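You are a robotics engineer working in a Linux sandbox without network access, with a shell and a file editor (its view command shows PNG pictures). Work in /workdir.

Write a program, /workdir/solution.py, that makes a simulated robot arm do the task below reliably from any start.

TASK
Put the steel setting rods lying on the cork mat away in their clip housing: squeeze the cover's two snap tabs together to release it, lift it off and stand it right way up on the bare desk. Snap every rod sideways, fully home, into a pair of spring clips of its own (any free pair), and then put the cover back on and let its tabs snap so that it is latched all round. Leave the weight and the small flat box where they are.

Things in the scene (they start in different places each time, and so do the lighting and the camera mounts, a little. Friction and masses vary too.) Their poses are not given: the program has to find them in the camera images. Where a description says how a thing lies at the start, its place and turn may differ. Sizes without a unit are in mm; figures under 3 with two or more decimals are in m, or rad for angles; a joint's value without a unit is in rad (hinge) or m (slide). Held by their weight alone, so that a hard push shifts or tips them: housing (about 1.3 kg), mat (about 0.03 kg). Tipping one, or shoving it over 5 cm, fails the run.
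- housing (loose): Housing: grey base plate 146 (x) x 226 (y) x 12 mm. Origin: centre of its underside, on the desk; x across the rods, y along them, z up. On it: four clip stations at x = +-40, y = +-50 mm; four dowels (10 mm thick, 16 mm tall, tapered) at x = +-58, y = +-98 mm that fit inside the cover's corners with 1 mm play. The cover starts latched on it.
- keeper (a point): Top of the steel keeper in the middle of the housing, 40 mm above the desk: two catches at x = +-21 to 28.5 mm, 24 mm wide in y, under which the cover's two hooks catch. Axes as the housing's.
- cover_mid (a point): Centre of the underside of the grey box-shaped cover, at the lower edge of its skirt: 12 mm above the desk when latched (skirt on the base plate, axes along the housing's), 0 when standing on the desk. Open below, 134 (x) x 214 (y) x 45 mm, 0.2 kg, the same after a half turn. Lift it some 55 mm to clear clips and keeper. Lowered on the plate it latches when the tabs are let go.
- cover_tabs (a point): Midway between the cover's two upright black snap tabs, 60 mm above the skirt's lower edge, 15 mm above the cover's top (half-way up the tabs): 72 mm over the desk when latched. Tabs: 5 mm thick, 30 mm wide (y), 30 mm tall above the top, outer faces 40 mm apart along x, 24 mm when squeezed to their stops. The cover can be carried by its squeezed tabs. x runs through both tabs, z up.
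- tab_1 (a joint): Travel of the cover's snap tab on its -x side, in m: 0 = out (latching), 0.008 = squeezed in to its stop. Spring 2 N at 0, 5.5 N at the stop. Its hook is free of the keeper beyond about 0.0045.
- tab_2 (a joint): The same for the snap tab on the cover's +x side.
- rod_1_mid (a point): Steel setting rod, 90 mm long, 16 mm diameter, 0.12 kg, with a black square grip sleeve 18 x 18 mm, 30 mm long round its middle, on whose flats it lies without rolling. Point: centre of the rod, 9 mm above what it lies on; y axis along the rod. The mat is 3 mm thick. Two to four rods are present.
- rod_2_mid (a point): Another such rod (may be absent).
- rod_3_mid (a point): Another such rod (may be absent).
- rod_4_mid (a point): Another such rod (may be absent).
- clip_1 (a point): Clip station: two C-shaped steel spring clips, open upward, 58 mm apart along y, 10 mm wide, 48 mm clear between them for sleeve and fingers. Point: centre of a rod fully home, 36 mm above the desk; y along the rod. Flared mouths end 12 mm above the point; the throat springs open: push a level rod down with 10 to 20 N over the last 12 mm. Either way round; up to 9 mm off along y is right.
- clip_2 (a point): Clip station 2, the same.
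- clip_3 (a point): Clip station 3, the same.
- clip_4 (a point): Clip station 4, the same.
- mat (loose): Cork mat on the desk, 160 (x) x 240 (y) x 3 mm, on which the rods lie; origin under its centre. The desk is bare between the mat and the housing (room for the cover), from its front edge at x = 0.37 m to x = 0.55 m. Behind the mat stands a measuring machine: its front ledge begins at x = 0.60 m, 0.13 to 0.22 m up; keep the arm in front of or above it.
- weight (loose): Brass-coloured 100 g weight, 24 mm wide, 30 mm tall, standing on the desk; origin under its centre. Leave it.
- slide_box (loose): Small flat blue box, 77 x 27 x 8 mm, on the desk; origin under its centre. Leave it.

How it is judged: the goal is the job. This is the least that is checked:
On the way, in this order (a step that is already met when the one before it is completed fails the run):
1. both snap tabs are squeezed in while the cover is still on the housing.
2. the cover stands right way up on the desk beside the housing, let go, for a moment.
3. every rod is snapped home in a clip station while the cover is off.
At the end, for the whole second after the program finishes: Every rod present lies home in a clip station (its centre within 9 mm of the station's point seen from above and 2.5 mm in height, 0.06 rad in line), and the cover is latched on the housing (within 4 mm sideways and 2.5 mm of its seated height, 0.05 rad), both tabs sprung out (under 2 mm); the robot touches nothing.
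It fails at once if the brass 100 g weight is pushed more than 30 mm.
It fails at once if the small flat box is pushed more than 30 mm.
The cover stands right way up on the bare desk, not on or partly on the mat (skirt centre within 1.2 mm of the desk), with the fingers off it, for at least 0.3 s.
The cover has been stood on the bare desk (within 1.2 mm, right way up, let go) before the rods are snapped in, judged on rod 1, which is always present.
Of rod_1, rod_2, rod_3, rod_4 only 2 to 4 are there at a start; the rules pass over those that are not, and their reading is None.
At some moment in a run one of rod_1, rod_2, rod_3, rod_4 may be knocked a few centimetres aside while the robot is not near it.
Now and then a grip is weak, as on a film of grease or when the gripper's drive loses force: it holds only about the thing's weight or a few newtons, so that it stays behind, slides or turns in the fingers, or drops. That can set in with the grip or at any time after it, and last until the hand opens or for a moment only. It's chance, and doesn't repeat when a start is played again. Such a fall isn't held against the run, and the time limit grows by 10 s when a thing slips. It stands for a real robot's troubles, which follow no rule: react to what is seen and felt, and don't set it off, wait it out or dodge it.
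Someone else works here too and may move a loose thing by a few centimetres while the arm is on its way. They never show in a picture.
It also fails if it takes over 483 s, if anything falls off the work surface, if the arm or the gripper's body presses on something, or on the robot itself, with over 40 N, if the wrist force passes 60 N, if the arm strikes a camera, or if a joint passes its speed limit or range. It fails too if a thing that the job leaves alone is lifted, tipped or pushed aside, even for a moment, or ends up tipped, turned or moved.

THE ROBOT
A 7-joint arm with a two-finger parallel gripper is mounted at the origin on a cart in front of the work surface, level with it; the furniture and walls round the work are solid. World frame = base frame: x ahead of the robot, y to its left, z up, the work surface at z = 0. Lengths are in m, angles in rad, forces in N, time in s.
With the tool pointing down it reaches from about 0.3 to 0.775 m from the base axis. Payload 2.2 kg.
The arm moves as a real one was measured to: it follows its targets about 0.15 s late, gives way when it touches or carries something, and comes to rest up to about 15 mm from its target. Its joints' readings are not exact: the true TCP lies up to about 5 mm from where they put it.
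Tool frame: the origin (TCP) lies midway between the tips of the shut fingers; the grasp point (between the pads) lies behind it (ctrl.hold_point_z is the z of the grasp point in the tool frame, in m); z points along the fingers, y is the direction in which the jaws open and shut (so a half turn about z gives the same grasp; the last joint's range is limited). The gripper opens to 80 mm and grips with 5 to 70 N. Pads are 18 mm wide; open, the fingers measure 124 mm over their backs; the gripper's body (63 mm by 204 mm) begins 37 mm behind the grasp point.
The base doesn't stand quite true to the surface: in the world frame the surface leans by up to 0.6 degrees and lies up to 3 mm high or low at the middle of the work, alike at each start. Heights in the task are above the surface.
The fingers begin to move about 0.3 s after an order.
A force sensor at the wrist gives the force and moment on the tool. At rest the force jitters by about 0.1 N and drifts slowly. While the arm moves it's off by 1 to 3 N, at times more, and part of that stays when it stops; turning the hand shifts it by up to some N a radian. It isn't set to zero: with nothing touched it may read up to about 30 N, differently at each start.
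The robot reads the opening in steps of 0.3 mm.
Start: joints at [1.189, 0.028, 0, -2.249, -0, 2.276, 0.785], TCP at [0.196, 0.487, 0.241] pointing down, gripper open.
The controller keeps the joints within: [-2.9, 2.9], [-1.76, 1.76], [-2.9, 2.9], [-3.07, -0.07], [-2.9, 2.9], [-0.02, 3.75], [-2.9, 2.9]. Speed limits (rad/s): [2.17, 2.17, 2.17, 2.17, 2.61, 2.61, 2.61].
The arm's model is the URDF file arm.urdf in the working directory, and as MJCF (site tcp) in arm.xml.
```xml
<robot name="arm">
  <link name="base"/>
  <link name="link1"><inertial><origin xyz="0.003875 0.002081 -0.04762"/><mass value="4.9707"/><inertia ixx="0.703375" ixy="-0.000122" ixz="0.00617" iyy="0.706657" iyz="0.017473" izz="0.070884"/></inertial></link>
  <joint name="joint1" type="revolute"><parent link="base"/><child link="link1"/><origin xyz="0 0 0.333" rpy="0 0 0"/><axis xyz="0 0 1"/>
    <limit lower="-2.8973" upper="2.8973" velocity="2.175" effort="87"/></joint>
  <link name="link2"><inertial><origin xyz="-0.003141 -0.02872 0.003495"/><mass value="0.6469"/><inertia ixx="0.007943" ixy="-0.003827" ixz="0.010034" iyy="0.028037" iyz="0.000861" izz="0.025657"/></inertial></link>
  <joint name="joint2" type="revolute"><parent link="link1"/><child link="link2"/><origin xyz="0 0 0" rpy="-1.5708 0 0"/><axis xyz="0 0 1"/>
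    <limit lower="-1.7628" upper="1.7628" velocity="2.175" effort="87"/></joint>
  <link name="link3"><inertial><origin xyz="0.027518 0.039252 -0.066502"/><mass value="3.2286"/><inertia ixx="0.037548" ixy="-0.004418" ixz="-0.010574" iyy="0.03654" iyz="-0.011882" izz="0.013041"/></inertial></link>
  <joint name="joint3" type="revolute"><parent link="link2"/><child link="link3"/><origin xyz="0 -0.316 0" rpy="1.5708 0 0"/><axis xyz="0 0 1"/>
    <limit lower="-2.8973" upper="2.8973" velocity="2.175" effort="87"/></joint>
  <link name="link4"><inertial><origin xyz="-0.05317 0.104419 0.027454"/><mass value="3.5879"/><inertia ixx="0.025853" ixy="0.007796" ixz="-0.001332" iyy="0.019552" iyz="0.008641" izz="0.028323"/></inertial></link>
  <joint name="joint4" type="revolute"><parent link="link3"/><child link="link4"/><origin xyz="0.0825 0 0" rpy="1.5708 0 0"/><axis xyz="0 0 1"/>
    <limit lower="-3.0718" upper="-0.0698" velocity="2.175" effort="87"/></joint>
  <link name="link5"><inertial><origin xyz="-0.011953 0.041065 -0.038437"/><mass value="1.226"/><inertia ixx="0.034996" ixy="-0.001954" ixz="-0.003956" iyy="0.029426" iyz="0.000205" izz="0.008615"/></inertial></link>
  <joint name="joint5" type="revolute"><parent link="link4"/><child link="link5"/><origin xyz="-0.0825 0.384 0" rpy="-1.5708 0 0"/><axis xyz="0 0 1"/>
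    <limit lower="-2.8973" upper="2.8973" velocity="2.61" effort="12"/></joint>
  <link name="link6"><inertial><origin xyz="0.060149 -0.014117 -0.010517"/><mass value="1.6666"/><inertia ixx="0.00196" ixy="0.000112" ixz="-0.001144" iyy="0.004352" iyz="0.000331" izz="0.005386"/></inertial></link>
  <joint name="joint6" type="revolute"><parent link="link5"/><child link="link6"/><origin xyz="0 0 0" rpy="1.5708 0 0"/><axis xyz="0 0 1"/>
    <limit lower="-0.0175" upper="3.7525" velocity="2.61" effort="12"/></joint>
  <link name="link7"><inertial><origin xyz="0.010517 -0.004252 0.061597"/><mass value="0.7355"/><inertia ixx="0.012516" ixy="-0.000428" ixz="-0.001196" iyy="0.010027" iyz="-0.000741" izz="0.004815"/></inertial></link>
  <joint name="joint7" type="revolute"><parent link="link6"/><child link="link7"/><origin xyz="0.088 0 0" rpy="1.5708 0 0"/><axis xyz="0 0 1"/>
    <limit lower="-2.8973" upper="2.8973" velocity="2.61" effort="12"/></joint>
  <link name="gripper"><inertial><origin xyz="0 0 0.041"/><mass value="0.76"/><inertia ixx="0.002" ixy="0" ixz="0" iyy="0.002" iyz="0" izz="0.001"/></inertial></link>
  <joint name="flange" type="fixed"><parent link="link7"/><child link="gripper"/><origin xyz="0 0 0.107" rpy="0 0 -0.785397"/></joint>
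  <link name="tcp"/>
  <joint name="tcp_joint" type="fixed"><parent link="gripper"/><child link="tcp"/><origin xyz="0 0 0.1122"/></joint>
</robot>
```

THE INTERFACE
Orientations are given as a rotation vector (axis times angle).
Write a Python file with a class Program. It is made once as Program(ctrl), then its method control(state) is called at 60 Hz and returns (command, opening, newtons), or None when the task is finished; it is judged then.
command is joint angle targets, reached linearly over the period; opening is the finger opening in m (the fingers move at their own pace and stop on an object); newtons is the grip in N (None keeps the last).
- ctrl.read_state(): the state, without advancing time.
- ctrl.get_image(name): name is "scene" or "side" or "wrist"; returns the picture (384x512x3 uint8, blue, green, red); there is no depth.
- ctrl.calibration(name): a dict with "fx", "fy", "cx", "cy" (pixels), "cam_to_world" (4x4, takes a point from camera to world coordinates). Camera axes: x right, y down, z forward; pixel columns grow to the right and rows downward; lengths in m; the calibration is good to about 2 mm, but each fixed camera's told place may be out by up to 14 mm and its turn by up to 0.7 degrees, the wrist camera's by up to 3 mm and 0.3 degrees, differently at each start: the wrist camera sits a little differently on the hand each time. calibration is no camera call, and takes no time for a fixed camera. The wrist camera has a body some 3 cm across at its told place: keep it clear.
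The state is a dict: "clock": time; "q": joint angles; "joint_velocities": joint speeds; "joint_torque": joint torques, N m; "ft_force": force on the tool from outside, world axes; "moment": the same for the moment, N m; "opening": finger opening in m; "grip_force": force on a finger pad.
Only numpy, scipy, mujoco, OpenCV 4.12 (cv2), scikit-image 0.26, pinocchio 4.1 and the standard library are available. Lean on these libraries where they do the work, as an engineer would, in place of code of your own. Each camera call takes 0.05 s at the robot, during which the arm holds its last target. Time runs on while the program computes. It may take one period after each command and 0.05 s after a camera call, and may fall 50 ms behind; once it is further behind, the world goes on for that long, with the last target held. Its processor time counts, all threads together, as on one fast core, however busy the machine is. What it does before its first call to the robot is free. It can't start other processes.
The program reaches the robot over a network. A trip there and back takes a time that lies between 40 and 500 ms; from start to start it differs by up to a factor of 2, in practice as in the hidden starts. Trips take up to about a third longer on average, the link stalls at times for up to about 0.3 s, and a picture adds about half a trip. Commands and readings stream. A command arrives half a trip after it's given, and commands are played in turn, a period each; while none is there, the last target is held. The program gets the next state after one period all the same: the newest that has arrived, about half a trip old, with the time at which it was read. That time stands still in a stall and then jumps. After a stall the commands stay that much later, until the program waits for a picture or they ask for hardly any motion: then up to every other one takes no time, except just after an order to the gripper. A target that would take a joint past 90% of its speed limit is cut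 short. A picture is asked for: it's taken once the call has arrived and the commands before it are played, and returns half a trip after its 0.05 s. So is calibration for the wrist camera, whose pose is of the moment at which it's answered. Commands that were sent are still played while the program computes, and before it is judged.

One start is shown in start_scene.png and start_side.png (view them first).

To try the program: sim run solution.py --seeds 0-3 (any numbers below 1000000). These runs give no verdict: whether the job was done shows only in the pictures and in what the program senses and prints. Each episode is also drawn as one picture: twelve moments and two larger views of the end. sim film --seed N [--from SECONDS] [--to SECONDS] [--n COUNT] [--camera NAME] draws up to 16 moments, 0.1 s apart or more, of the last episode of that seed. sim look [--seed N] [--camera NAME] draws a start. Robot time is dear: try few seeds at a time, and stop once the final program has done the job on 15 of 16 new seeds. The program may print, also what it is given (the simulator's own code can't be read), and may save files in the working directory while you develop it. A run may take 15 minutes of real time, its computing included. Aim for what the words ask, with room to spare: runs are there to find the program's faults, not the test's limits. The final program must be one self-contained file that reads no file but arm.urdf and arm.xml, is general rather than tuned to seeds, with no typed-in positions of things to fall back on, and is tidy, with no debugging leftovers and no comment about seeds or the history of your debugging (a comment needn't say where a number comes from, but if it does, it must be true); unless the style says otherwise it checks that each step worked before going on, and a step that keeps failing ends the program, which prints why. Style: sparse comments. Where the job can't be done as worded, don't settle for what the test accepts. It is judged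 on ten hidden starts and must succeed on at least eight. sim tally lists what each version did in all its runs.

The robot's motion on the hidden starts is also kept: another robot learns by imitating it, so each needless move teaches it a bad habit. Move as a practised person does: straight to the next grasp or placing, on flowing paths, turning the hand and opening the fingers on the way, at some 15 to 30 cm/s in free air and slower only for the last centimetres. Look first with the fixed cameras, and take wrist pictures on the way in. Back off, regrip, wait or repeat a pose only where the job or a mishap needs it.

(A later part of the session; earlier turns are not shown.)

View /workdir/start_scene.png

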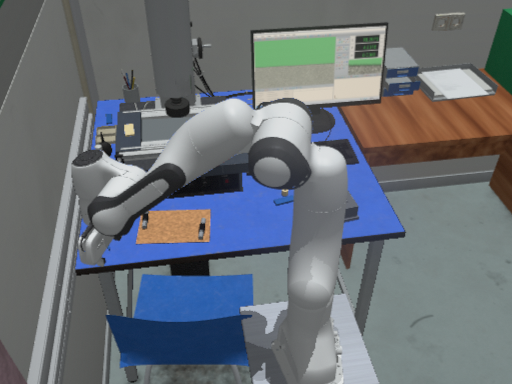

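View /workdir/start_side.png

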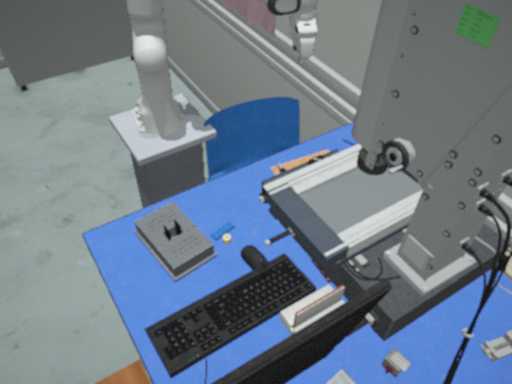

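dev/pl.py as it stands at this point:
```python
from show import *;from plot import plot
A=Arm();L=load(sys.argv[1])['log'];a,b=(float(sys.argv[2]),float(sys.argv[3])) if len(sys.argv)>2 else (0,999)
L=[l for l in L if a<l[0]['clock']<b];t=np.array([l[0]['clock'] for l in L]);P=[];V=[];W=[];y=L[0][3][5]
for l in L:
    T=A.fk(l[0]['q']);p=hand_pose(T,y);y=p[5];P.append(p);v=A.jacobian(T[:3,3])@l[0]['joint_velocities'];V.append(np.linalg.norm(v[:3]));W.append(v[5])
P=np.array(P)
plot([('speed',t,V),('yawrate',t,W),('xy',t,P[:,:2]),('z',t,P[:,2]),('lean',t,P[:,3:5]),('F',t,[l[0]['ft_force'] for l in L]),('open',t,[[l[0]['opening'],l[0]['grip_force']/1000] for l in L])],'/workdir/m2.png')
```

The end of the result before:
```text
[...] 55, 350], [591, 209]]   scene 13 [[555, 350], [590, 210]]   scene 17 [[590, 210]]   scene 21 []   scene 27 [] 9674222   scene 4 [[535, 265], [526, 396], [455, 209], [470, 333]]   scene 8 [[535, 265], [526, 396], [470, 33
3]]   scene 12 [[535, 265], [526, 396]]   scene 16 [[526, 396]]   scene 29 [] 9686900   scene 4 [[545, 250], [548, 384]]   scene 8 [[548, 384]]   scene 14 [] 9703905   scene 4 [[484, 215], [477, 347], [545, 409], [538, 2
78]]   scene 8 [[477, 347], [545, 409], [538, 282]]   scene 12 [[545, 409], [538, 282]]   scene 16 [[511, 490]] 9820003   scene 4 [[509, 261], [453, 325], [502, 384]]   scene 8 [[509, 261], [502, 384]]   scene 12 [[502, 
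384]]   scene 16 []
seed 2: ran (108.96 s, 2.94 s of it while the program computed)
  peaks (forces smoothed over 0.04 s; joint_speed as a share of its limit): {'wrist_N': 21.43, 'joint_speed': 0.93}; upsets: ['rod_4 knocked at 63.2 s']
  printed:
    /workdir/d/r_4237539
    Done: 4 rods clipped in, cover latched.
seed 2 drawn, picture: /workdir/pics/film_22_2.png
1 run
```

```bash
cd /workdir && cat d/r_4237539.txt | head -120; python3 dev/pl.py 4237539; cat dev/stage.py; cat dev/run.py; cat dev/pl.py
```

```bash
cd /workdir && sed -n 1,560p solution.py
```

```bash
cd /workdir && sed -n 561,1200p solution.py
```

```text
  0.00    adopt err [ 191.5  487.1  240.8   -2.8   21.2 1168.5] at [ 191.5  487.1  240.8   -2.8   21.2 1168.5] F [-0.2 -1.7 -6.7] o 0.0805 0.0
  0.32    fit 0 side CLOSED [ 566.3 -294.7    0.1] [-8.6 -1.1] 1.324 [88 58 66 96]
  1.17 take_cover_off
  1.17 find_cover
  5.38    adopt err [-0.5 -0.5  0.1 -0.9  2.5  0.1] at [ 565.3 -295.2  150.1    0.6   -6.  -246.3] F [-2.4 -2.5 -6.4] o 0.056 0.0
  5.38    fit 2 wrist CLOSED [ 546.2 -303.4    0.2] [-7.4  0.9] 1.321 [100  77 100   0]
  5.38 find_cover -> True
  5.38 reach_for_tabs
  6.72 reach_for_tabs -> True
  7.21    fit 3 scene MAT [488.3 301.3   0.1] [-8.6 -0.7] -0.093 [96]
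  7.21 scene rods [(535, 266), (527, 397), (470, 333), (456, 209)]
  7.35    adopt err [-0.2 -0.4  0.4 -0.1 -0.8  0.4] at [ 545.5 -303.8   65.6   -1.    -8.3 -249.6] F [-2.2 -2.6 -7.8] o 0.0212 25.0
  7.35 stand_cover
  7.35 carry_cover
 10.30 carry_cover -> True
 10.61    sync err [ 0.3 -1.1  1.2 -1.4 -1.9  5.6] F [-1.6 -0.9 -3. ] o 0.0215
 10.61 stand_cover -> True
 10.86 take_cover_off -> None
 10.86 stow_rods
 10.86 next_rod
 11.34    fit 4 scene MAT [488.3 301.3   0.1] [-8.6 -0.7] -0.093 [96]
 11.34 scene rods [(535, 266), (527, 397), (470, 333), (456, 209)]
 11.50    adopt err [ 0.1 -1.1  1.  -1.4 -1.5  5.6] at [ 459.7  -59.4   52.8    1.   -10.  1576.4] F [-0.1 -1.1 -6.6] o 0.0487 0.0
 11.50 find_rod
 13.93    adopt err [ 0.5 -0.1 -0.2  1.3 -0.5  5.4] at [ 456.2  209.4  104.8    2.8   -9.  3147. ] F [-1.3  1.  -6.5] o 0.0381 0.0
 13.93    fit 5 wrist ROD [463.1 192.7  11.6] [-7.9 -1.2] 1.523 [100 100  93 100  90]
 13.93    fit 5 wrist ROD [473.3 320.5  11.7] [-9.4 -2. ] 1.564 [100  75  96 100 100]
 13.93    fit 5 wrist ROD [532.2 252.1  11.8] [-7.7 -2.4] 1.392 [100 100  92 100 100]
 13.93 find_rod -> ..
 13.93 next_rod -> ..
 15.70    adopt err [-1.8 -4.2 -0.2 -9.2  1.8 -7.5] at [ 463.5  188.5    6.9  -29.6 -455.6 3086. ] F [-5.6 -1.   0.5] o 0.0378 3.7
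 18.48 STAGED ledge [ 0.6  0.2  0.   0.  -0.5  3.2]
 19.23    adopt err [ 0.3  0.6  0.4  2.  -0.7 -0. ] at [ 600.5  163.5    9.2   48.4 -457.  3241.4] F [-2.4  1.  -6.8] o 0.0302 0.0
 20.72 next_rod
 20.72    adopt err [ 0.3 -0.3  0.   2.3 -0.2  1.4] at [ 574.   159.9   62.7   48.6 -456.4 3242.8] F [-2.2  1.  -6.8] o 0.0381 0.0
 20.72 find_rod
 22.26    adopt err [ 1.2  1.2  1.5 -3.7 -4.5  4.6] at [ 546.9  163.9  106.5   -2.2  -13.  3246.1] F [-2.   0.7 -6.5] o 0.0381 0.0
 22.26    fit 6 wrist ROD [529.9 254.9  11.1] [-8.8 -2.7] 1.397 [100 100  94 100 100]
 22.26    fit 6 wrist ROD [598.2 165.5   6.8] [-4.3 -0.2] 1.663 [100  50  95  96 100]
 22.26    fit 6 wrist ROD [556.1 162.   14. ] [-9.  -2.9] 1.625 [100   0  28  41  12]
 22.26 find_rod -> ..
 22.26 next_rod -> ..
 22.26 stow_rod
 24.34    fit 7 side PLATE [ 561.7 -293.1    0.2] [-8.5 -1.6] 1.328 [83]
 24.34    adopt err [-0.7 -2.3  4.5  4.1 -1.7  0.2] at [ 599.7  163.3    6.8   45.5 -454.1 3233.6] F [-2.3 -0.  -4.1] o 0.0185 52.9
 24.34 lay_rod_down
 25.98    fit 8 scene MAT [496.8 285.3   0.1] [-8.6 -0.8] -0.079 [96]
 25.98 scene rods [(534, 253), (535, 383), (477, 321)]
 28.82 lay_rod_down -> [489.8 197.6  12. ]
 28.82 stow_rod -> [489.8 197.6  12. ]
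 29.07 next_rod
 29.60    adopt err [ 0.8 -0.1  0.9  1.4 -1.5 -0.5] at [ 492.   197.5   15.9    2.8 -462.1 3140.7] F [-2.2  0.7 -6.5] o 0.0302 0.0
 29.60 find_rod
 31.68    adopt err [  3.9   1.4  -0.9  -2.9 -21.3 -10.6] at [ 493.8  199.   104.1   -1.4  -29.8 3131. ] F [-1.6  1.  -6.7] o 0.0381 0.0
 31.68    fit 10 wrist ROD [494.7 198.3  12.1] [-7.7  0.3] 1.569 [100 100  93 100  97]
 31.68    fit 10 wrist ROD [533.5 253.4  11.9] [-8.6 -3.2] 1.404 [ 50 100  88 100  97]
 31.68 find_rod -> ..
 31.68 next_rod -> ..
 31.68 stow_rod
 33.58    fit 11 side PLATE [ 561.8 -293.1    0.2] [-8.5 -1.6] 1.329 [77]
 33.58    adopt err [-0.3  0.6 -0.2  1.  -1.1  1.2] at [ 494.4  198.9    6.9    0.7   -8.8 3140.9] F [-2.   1.1 -6.6] o 0.0177 55.0
 33.58 clip_rod
 36.73    adopt err [-0.  -0.7  0.2 -0.8  0.3  1.8] at [ 507.  -253.   115.2    0.5   -9.3 2893.4] F [-1.4  1.  -7.8] o 0.0177 55.0
 36.73    fit 12 wrist ROD [-0.6  0.2 -5.4] [-0.6  0.2] 1.571 [  0 100  75   0  89]
 36.73    fit 12 wrist PLATE [ 547.  -302.2    0.2] [-8.5 -1.5] 1.322 [97]
 38.56    sync err [-1.5 -0.3 -1.2  1.9  1.5 -0.4] F [-3.5  0.7  6.6] o 0.0177
 38.56 clip_rod -> None
 38.56 stow_rod -> None
 38.82 next_rod
 39.29    fit 13 scene MAT [496.8 285.2   0.1] [-8.6 -0.8] -0.08 [96]
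 39.29 scene rods [(534, 253), (534, 384), (477, 321)]
 39.37    adopt err [-1.3 -0.4 -0.8  1.6  0.7 -0.3] at [ 506.3 -251.4   29.9    2.8   -8.8 2892.4] F [-1.3  0.8 -6.6] o 0.0354 0.0
 39.37 find_rod
 42.87    adopt err [ 0.1  0.2 -0.1  0.8  0.4 -0.3] at [ 477.5  320.8  104.9    2.3   -8.1 3141.3] F [-1.9  1.  -6.6] o 0.0381 0.0
 42.87    fit 14 wrist ROD [472.9 319.4  12.3] [-8.2  0.6] 1.578 [100 100  95 100  97]
 42.87    fit 14 wrist ROD [532.9 252.1  12.2] [-8.5 -2.8] 1.403 [  0 100  96   0  97]
 42.87    fit 14 wrist ROD [532.4 384.3  12.5] [-8.4 -1.9] 1.556 [  0 100  87   0  94]
 42.87    fit 14 wrist ROD [435.  319.9  11.5] [-8.9 -2.5] 1.537 [100   0  21  48   0]
 42.87 find_rod -> ..
 42.87 next_rod -> ..
 43.45    adopt err [-0. -0. -0. -0.  0. -0.] at [ 477.5  320.8  104.9    2.3   -8.1 3141.3] F [-1.9  1.  -6.5] o 0.0381 0.0
 43.45    fit 15 wrist ROD [473.  319.4  12.3] [-8.2  0.7] 1.578 [100 100  95 100 100]
 43.45    fit 15 wrist ROD [533.  252.1  12.1] [-8.3 -2.8] 1.402 [  0 100  96   0  97]
 43.45    fit 15 wrist ROD [532.5 384.3  12.4] [-8.5 -1.9] 1.556 [  0 100  87   0 100]
 43.45    fit 15 wrist ROD [435.  319.8  11.5] [-8.9 -2.5] 1.536 [100   0  19  48   0]
 45.26    adopt err [ 0.3  0.   0.1  1.1 -1.3  0.9] at [ 473.3  319.4    7.4    0.5   -9.5 3149.9] F [-2.   0.8 -6. ] o 0.0177 53.5
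 47.68 STAGED pair
 49.62    sync err [ 0.5  0.2 -0.3 -0.7 -0.9  0. ] F [-1.3  1.  -6.6] o 0.022
 49.88 next_rod
 50.35    adopt err [ 0.5  0.2 -0.3 -0.7 -0.9  0. ] at [ 539.4  286.8   47.4    2.2   -9.2 2973. ] F [-1.3  1.  -6.7] o 0.0305 0.0
 50.35 find_rod
 51.66    adopt err [ 0.4 -0.4 -0.1 -0.8  0.1  0. ] at [ 539.3  286.2  104.9    0.7   -8.4 2973. ] F [-1.3  0.9 -6.5] o 0.0381 0.0
 51.66    fit 16 wrist ROD [538.7 287.6  12.9] [-7.7 -0.2] 1.399 [100 100  93 100  97]
 51.66    fit 16 wrist ROD [532.4 252.1  12.2] [-8.3 -3.8] 1.402 [100 100  93 100  97]
 51.66    fit 16 wrist ROD [531.7 384.3  13.3] [-8.4 -2.2] 1.554 [100 100  92  82 100]
 51.66    fit 16 wrist ROD [501.5 294.9  11.9] [-8.9 -2.5] 1.353 [100   0  19  42   4]
 51.66 find_rod -> ..
 51.66 find_rod
 53.25    adopt err [ 0.6 -0.4 -0.   1.   0.2  0.9] at [ 532.3  383.9  105.     2.5   -8.3 3125.7] F [-1.7  0.9 -6.6] o 0.0381 0.0
 53.25    fit 17 wrist ROD [531.3 383.6  13.1] [-8.2  0.4] 1.554 [100 100  93  94  97]
 53.25    fit 17 wrist ROD [538.6 286.8  11.9] [-8.9 -0.3] 1.397 [100 100  91  94 100]
 53.25    fit 17 wrist ROD [532.1 251.3  12. ] [-8.8 -1.2] 1.401 [100 100  88 100 100]
 53.25 find_rod -> ..
 53.25 next_rod -> ..
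 53.25 stow_rod
 55.04    fit 18 side PLATE [ 561.5 -293.1    0.2] [-8.5 -1.6] 1.33 [80]
 55.04    adopt err [ 0.   0.1  0.2  1.6 -0.8  0.8] at [ 531.3  383.7    8.3    1.3   -9.  3125.4] F [-1.9  1.1 -6.5] o 0.0177 55.0
 55.04 clip_rod
 58.93    adopt err [-0.1 -0.5  0.3  0.6 -0.2  0.8] at [ 622.4 -280.7  115.3    1.9   -9.5 2893.5] F [-1.3  1.3 -7.7] o 0.0177 55.0
 58.93    fit 19 wrist ROD [-0.4  0.2 -5.1] [-0.1  0.4] 1.573 [  0 100  66   0  92]
 58.93    fit 19 wrist PLATE [ 547.  -302.     0.2] [-8.5 -1.5] 1.323 [100]
 60.75    sync err [-1.1 -0.1 -1.1  2.1  0.3 -2.1] F [-3.5  0.8  6.8] o 0.0177
 60.75 clip_rod -> None
 60.75 stow_rod -> None
 61.02 next_rod
 61.48    fit 20 scene MAT [492.4 284.1   0.1] [-8.6 -0.8] -0.08 [96]
 61.48 scene rods [(537, 285), (538, 248)]
 61.56    adopt err [-0.8 -0.2 -0.6  1.7 -0.5 -2.1] at [ 603.8 -275.7   31.3    3.    -9.8 2891.7] F [-1.4  0.9 -6.6] o 0.0348 0.0
 61.56 find_rod
 64.88    adopt err [ 0.   0.1 -0.1  0.7  0.4 -0.8] at [ 538.   248.1  104.9    2.2   -8.1 2944.4] F [-1.5  1.1 -6.6] o 0.0381 0.0
exec(open('/workdir/dev/run.py').read())
Logged=Program
class Program(Logged):
    staged=0
    def stow_rod(s,rod,obs):
        s.staged+=1
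        if s.staged==1:
            place=on_desk((.598,rod[1,3]-.03),np.pi/2+.1,.0125)
            down=s.rod_grasp(place,0);held=between(hand_frame(down),place);s.grip=55
            g=s.pose_for(rod,held,down[5])
            yield from s.move((raised(g,.06),NEAR),(backed_off(g,.03),NEAR),(g,SLOW),close=True);yield from s.finish_grip(ROD_HELD);s.lift=1.2
            yield from s.move((raised(g,.025),SLOW),(raised(down,.015),SLOW),(down,CREEP));s.say('STAGED ledge',down)
            yield from s.let_go(.038);yield from s.finish_opening();yield from s.move((backed_off(down,.06),SLOW))
            return place
        if s.staged==4:
            P=apply(np.linalg.inv(rod),obs);P=P[(abs(P[:,0])<.2)&(P[:,2]<.012)&(abs(P[:,1])<.13)]
            o=[r for r in s.loose_rods(s.look_wrist(),rod,False) if apart(r,rod)>.02]
            if o:
                sd=np.sign(between(o[0],rod)[0,3]);place=o[0]@frame((sd*.035,0,.0005));g=s.rod_grasp(rod,0);s.grip=55;held=between(hand_frame(g),rod)
                yield from s.move((backed_off(g,.03),NEAR),(g,SLOW),close=True);yield from s.finish_grip(ROD_HELD);s.lift=1.2;down=s.pose_for(place,held)
                yield from s.move((raised(g,.03),SLOW),(raised(down,.03),SLOW),(down,CREEP));s.say('STAGED pair')
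                yield from s.let_go(.022);yield from s.hold(.4);yield from s.move((raised(down,.04),SLOW));s.catch_up()
                return place
        return (yield from Logged.stow_rod(s,rod,obs))
import pickle,time,sys,traceback
exec(open('/workdir/solution.py').read())
np.set_printoptions(precision=1,suppress=True,linewidth=200)
Base=Program;CUR=[None]
class Ctl:
    def __init__(s,c): s.c=c;s.pics=[];s.cal={}
    def read_state(s): return s.c.read_state()
    def calibration(s,n): s.cal[n]=s.c.calibration(n);return s.cal[n]
    def get_image(s,n):
        i=s.c.get_image(n);s.pics.append((n,i,s.c.read_state()));return i
_fit=View.fit
def fit(v,parts,guess,*a,**k):
    T,m=_fit(v,parts,guess,*a,**k);P=CUR[0]
    nm={id(ROD):'ROD',id(PLATE):'PLATE',id(COVER):'COVER',id(CLOSED):'CLOSED',id(MAT):'MAT',id(SLEEVE):"SLEEVE",id(CLOSED_TABS_STUCK):"CLOSED_TABS_STUCK"}.get(id(parts),'?')
    P.fits.append((len(P.ctrl.pics)-1,nm,guess,T,m,v.camera.copy(),np.packbits(v.free>0)))
    P.say('   fit',len(P.ctrl.pics)-1,P.ctrl.pics[-1][0],nm,T[:3,3]*1e3,T[:2,2]*1e3,round(heading(T),3),(m*100).astype(int));return T,m
View.fit=fit
import inspect
class Program(Base):
    def __init__(s,c):
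        CUR[0]=s;s.log=[];s.fits=[];s.text=[];s.active=[];s.count={};s.fn='/workdir/d/r_%d'%(time.time_ns()//1000%10**7);print(s.fn)
        Base.__init__(s,Ctl(c))
    def say(s,*a): s.text.append('%6.2f '%s.state['clock']+' '.join(map(str,a)))
    def catch_up(s):
        Base.catch_up(s);s.say('   sync err',(hand_pose(s.hand(),s.pose[5])-s.pose)*1e3,'F',s.state['ft_force'],'o',round(s.state['opening'],4))
    def adopt_state(s):
        p=s.pose;Base.adopt_state(s);s.say('   adopt err',(s.pose-p)*1e3,'at',s.pose*1e3,'F',s.state['ft_force'],'o',round(s.state['opening'],4),round(s.state['grip_force'],1))
    def control(s,st):
        try: r=Base.control(s,st)
        except Exception: traceback.print_exc(file=sys.stdout);r=None
        if r is not None:
            for t0,dur,kind in s.active:
                if t0<=len(s.log)/60<t0+dur: r=(r[0],.05 if kind=='drop' else r[1],r[2] if kind=='drop' else 5) if r[1]==0 else r
        s.log.append((st,s.q.copy(),s.command.copy(),s.pose.copy(),s.lift,s.opening))
        if r is None:
            pickle.dump(dict(log=s.log,pics=[(n,cv2.imencode('.jpg',i,[1,100,cv2.IMWRITE_JPEG_SAMPLING_FACTOR,cv2.IMWRITE_JPEG_SAMPLING_FACTOR_444])[1],t) for n,i,t in s.ctrl.pics],cal=s.ctrl.cal,fits=s.fits,mount=s.mount),open(s.fn+'.pkl','wb'));open(s.fn+'.txt','w').write('\n'.join(s.text)+'\nmount %s\n'%(s.mount[:3,3]*1e3))
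        return r
def wrapg(n,f):
    def g(s,*a,**k):
        s.count[n]=s.count.get(n,0)+1
        for nn,c,dl,dur,kind in globals().get('FAULTS',[]):
            if (nn,c)==(n,s.count[n]): s.active.append((len(s.log)/60+dl,dur,kind));s.say('FAULT',kind,'in',dl)
        s.say(n);r=yield from f(s,*a,**k)
        s.say(n,'->',r if isinstance(r,(bool,np.bool_,type(None))) else r[:3,3]*1e3 if isinstance(r,np.ndarray) else '..');return r
    return g
for n,f in list(vars(Base).items()):
    if inspect.isgeneratorfunction(f) and n not in('hold','move','job','let_go','finish_opening','finish_grip','carry'): setattr(Program,n,wrapg(n,f))
_r=Base.rods_from_afar
def rom(s):
    r=_r(s);s.say('scene rods',[tuple((T[:2,3]*1e3).round().astype(int).tolist()) for T in r]);return r
Program.rods_from_afar=rom
from show import *;from plot import plot
A=Arm();L=load(sys.argv[1])['log'];a,b=(float(sys.argv[2]),float(sys.argv[3])) if len(sys.argv)>2 else (0,999)
L=[l for l in L if a<l[0]['clock']<b];t=np.array([l[0]['clock'] for l in L]);P=[];V=[];W=[];y=L[0][3][5]
for l in L:
    T=A.fk(l[0]['q']);p=hand_pose(T,y);y=p[5];P.append(p);v=A.jacobian(T[:3,3])@l[0]['joint_velocities'];V.append(np.linalg.norm(v[:3]));W.append(v[5])
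P=np.array(P)
plot([('speed',t,V),('yawrate',t,W),('xy',t,P[:,:2]),('z',t,P[:,2]),('lean',t,P[:,3:5]),('F',t,[l[0]['ft_force'] for l in L]),('open',t,[[l[0]['opening'],l[0]['grip_force']/1000] for l in L])],'/workdir/m2.png')
```

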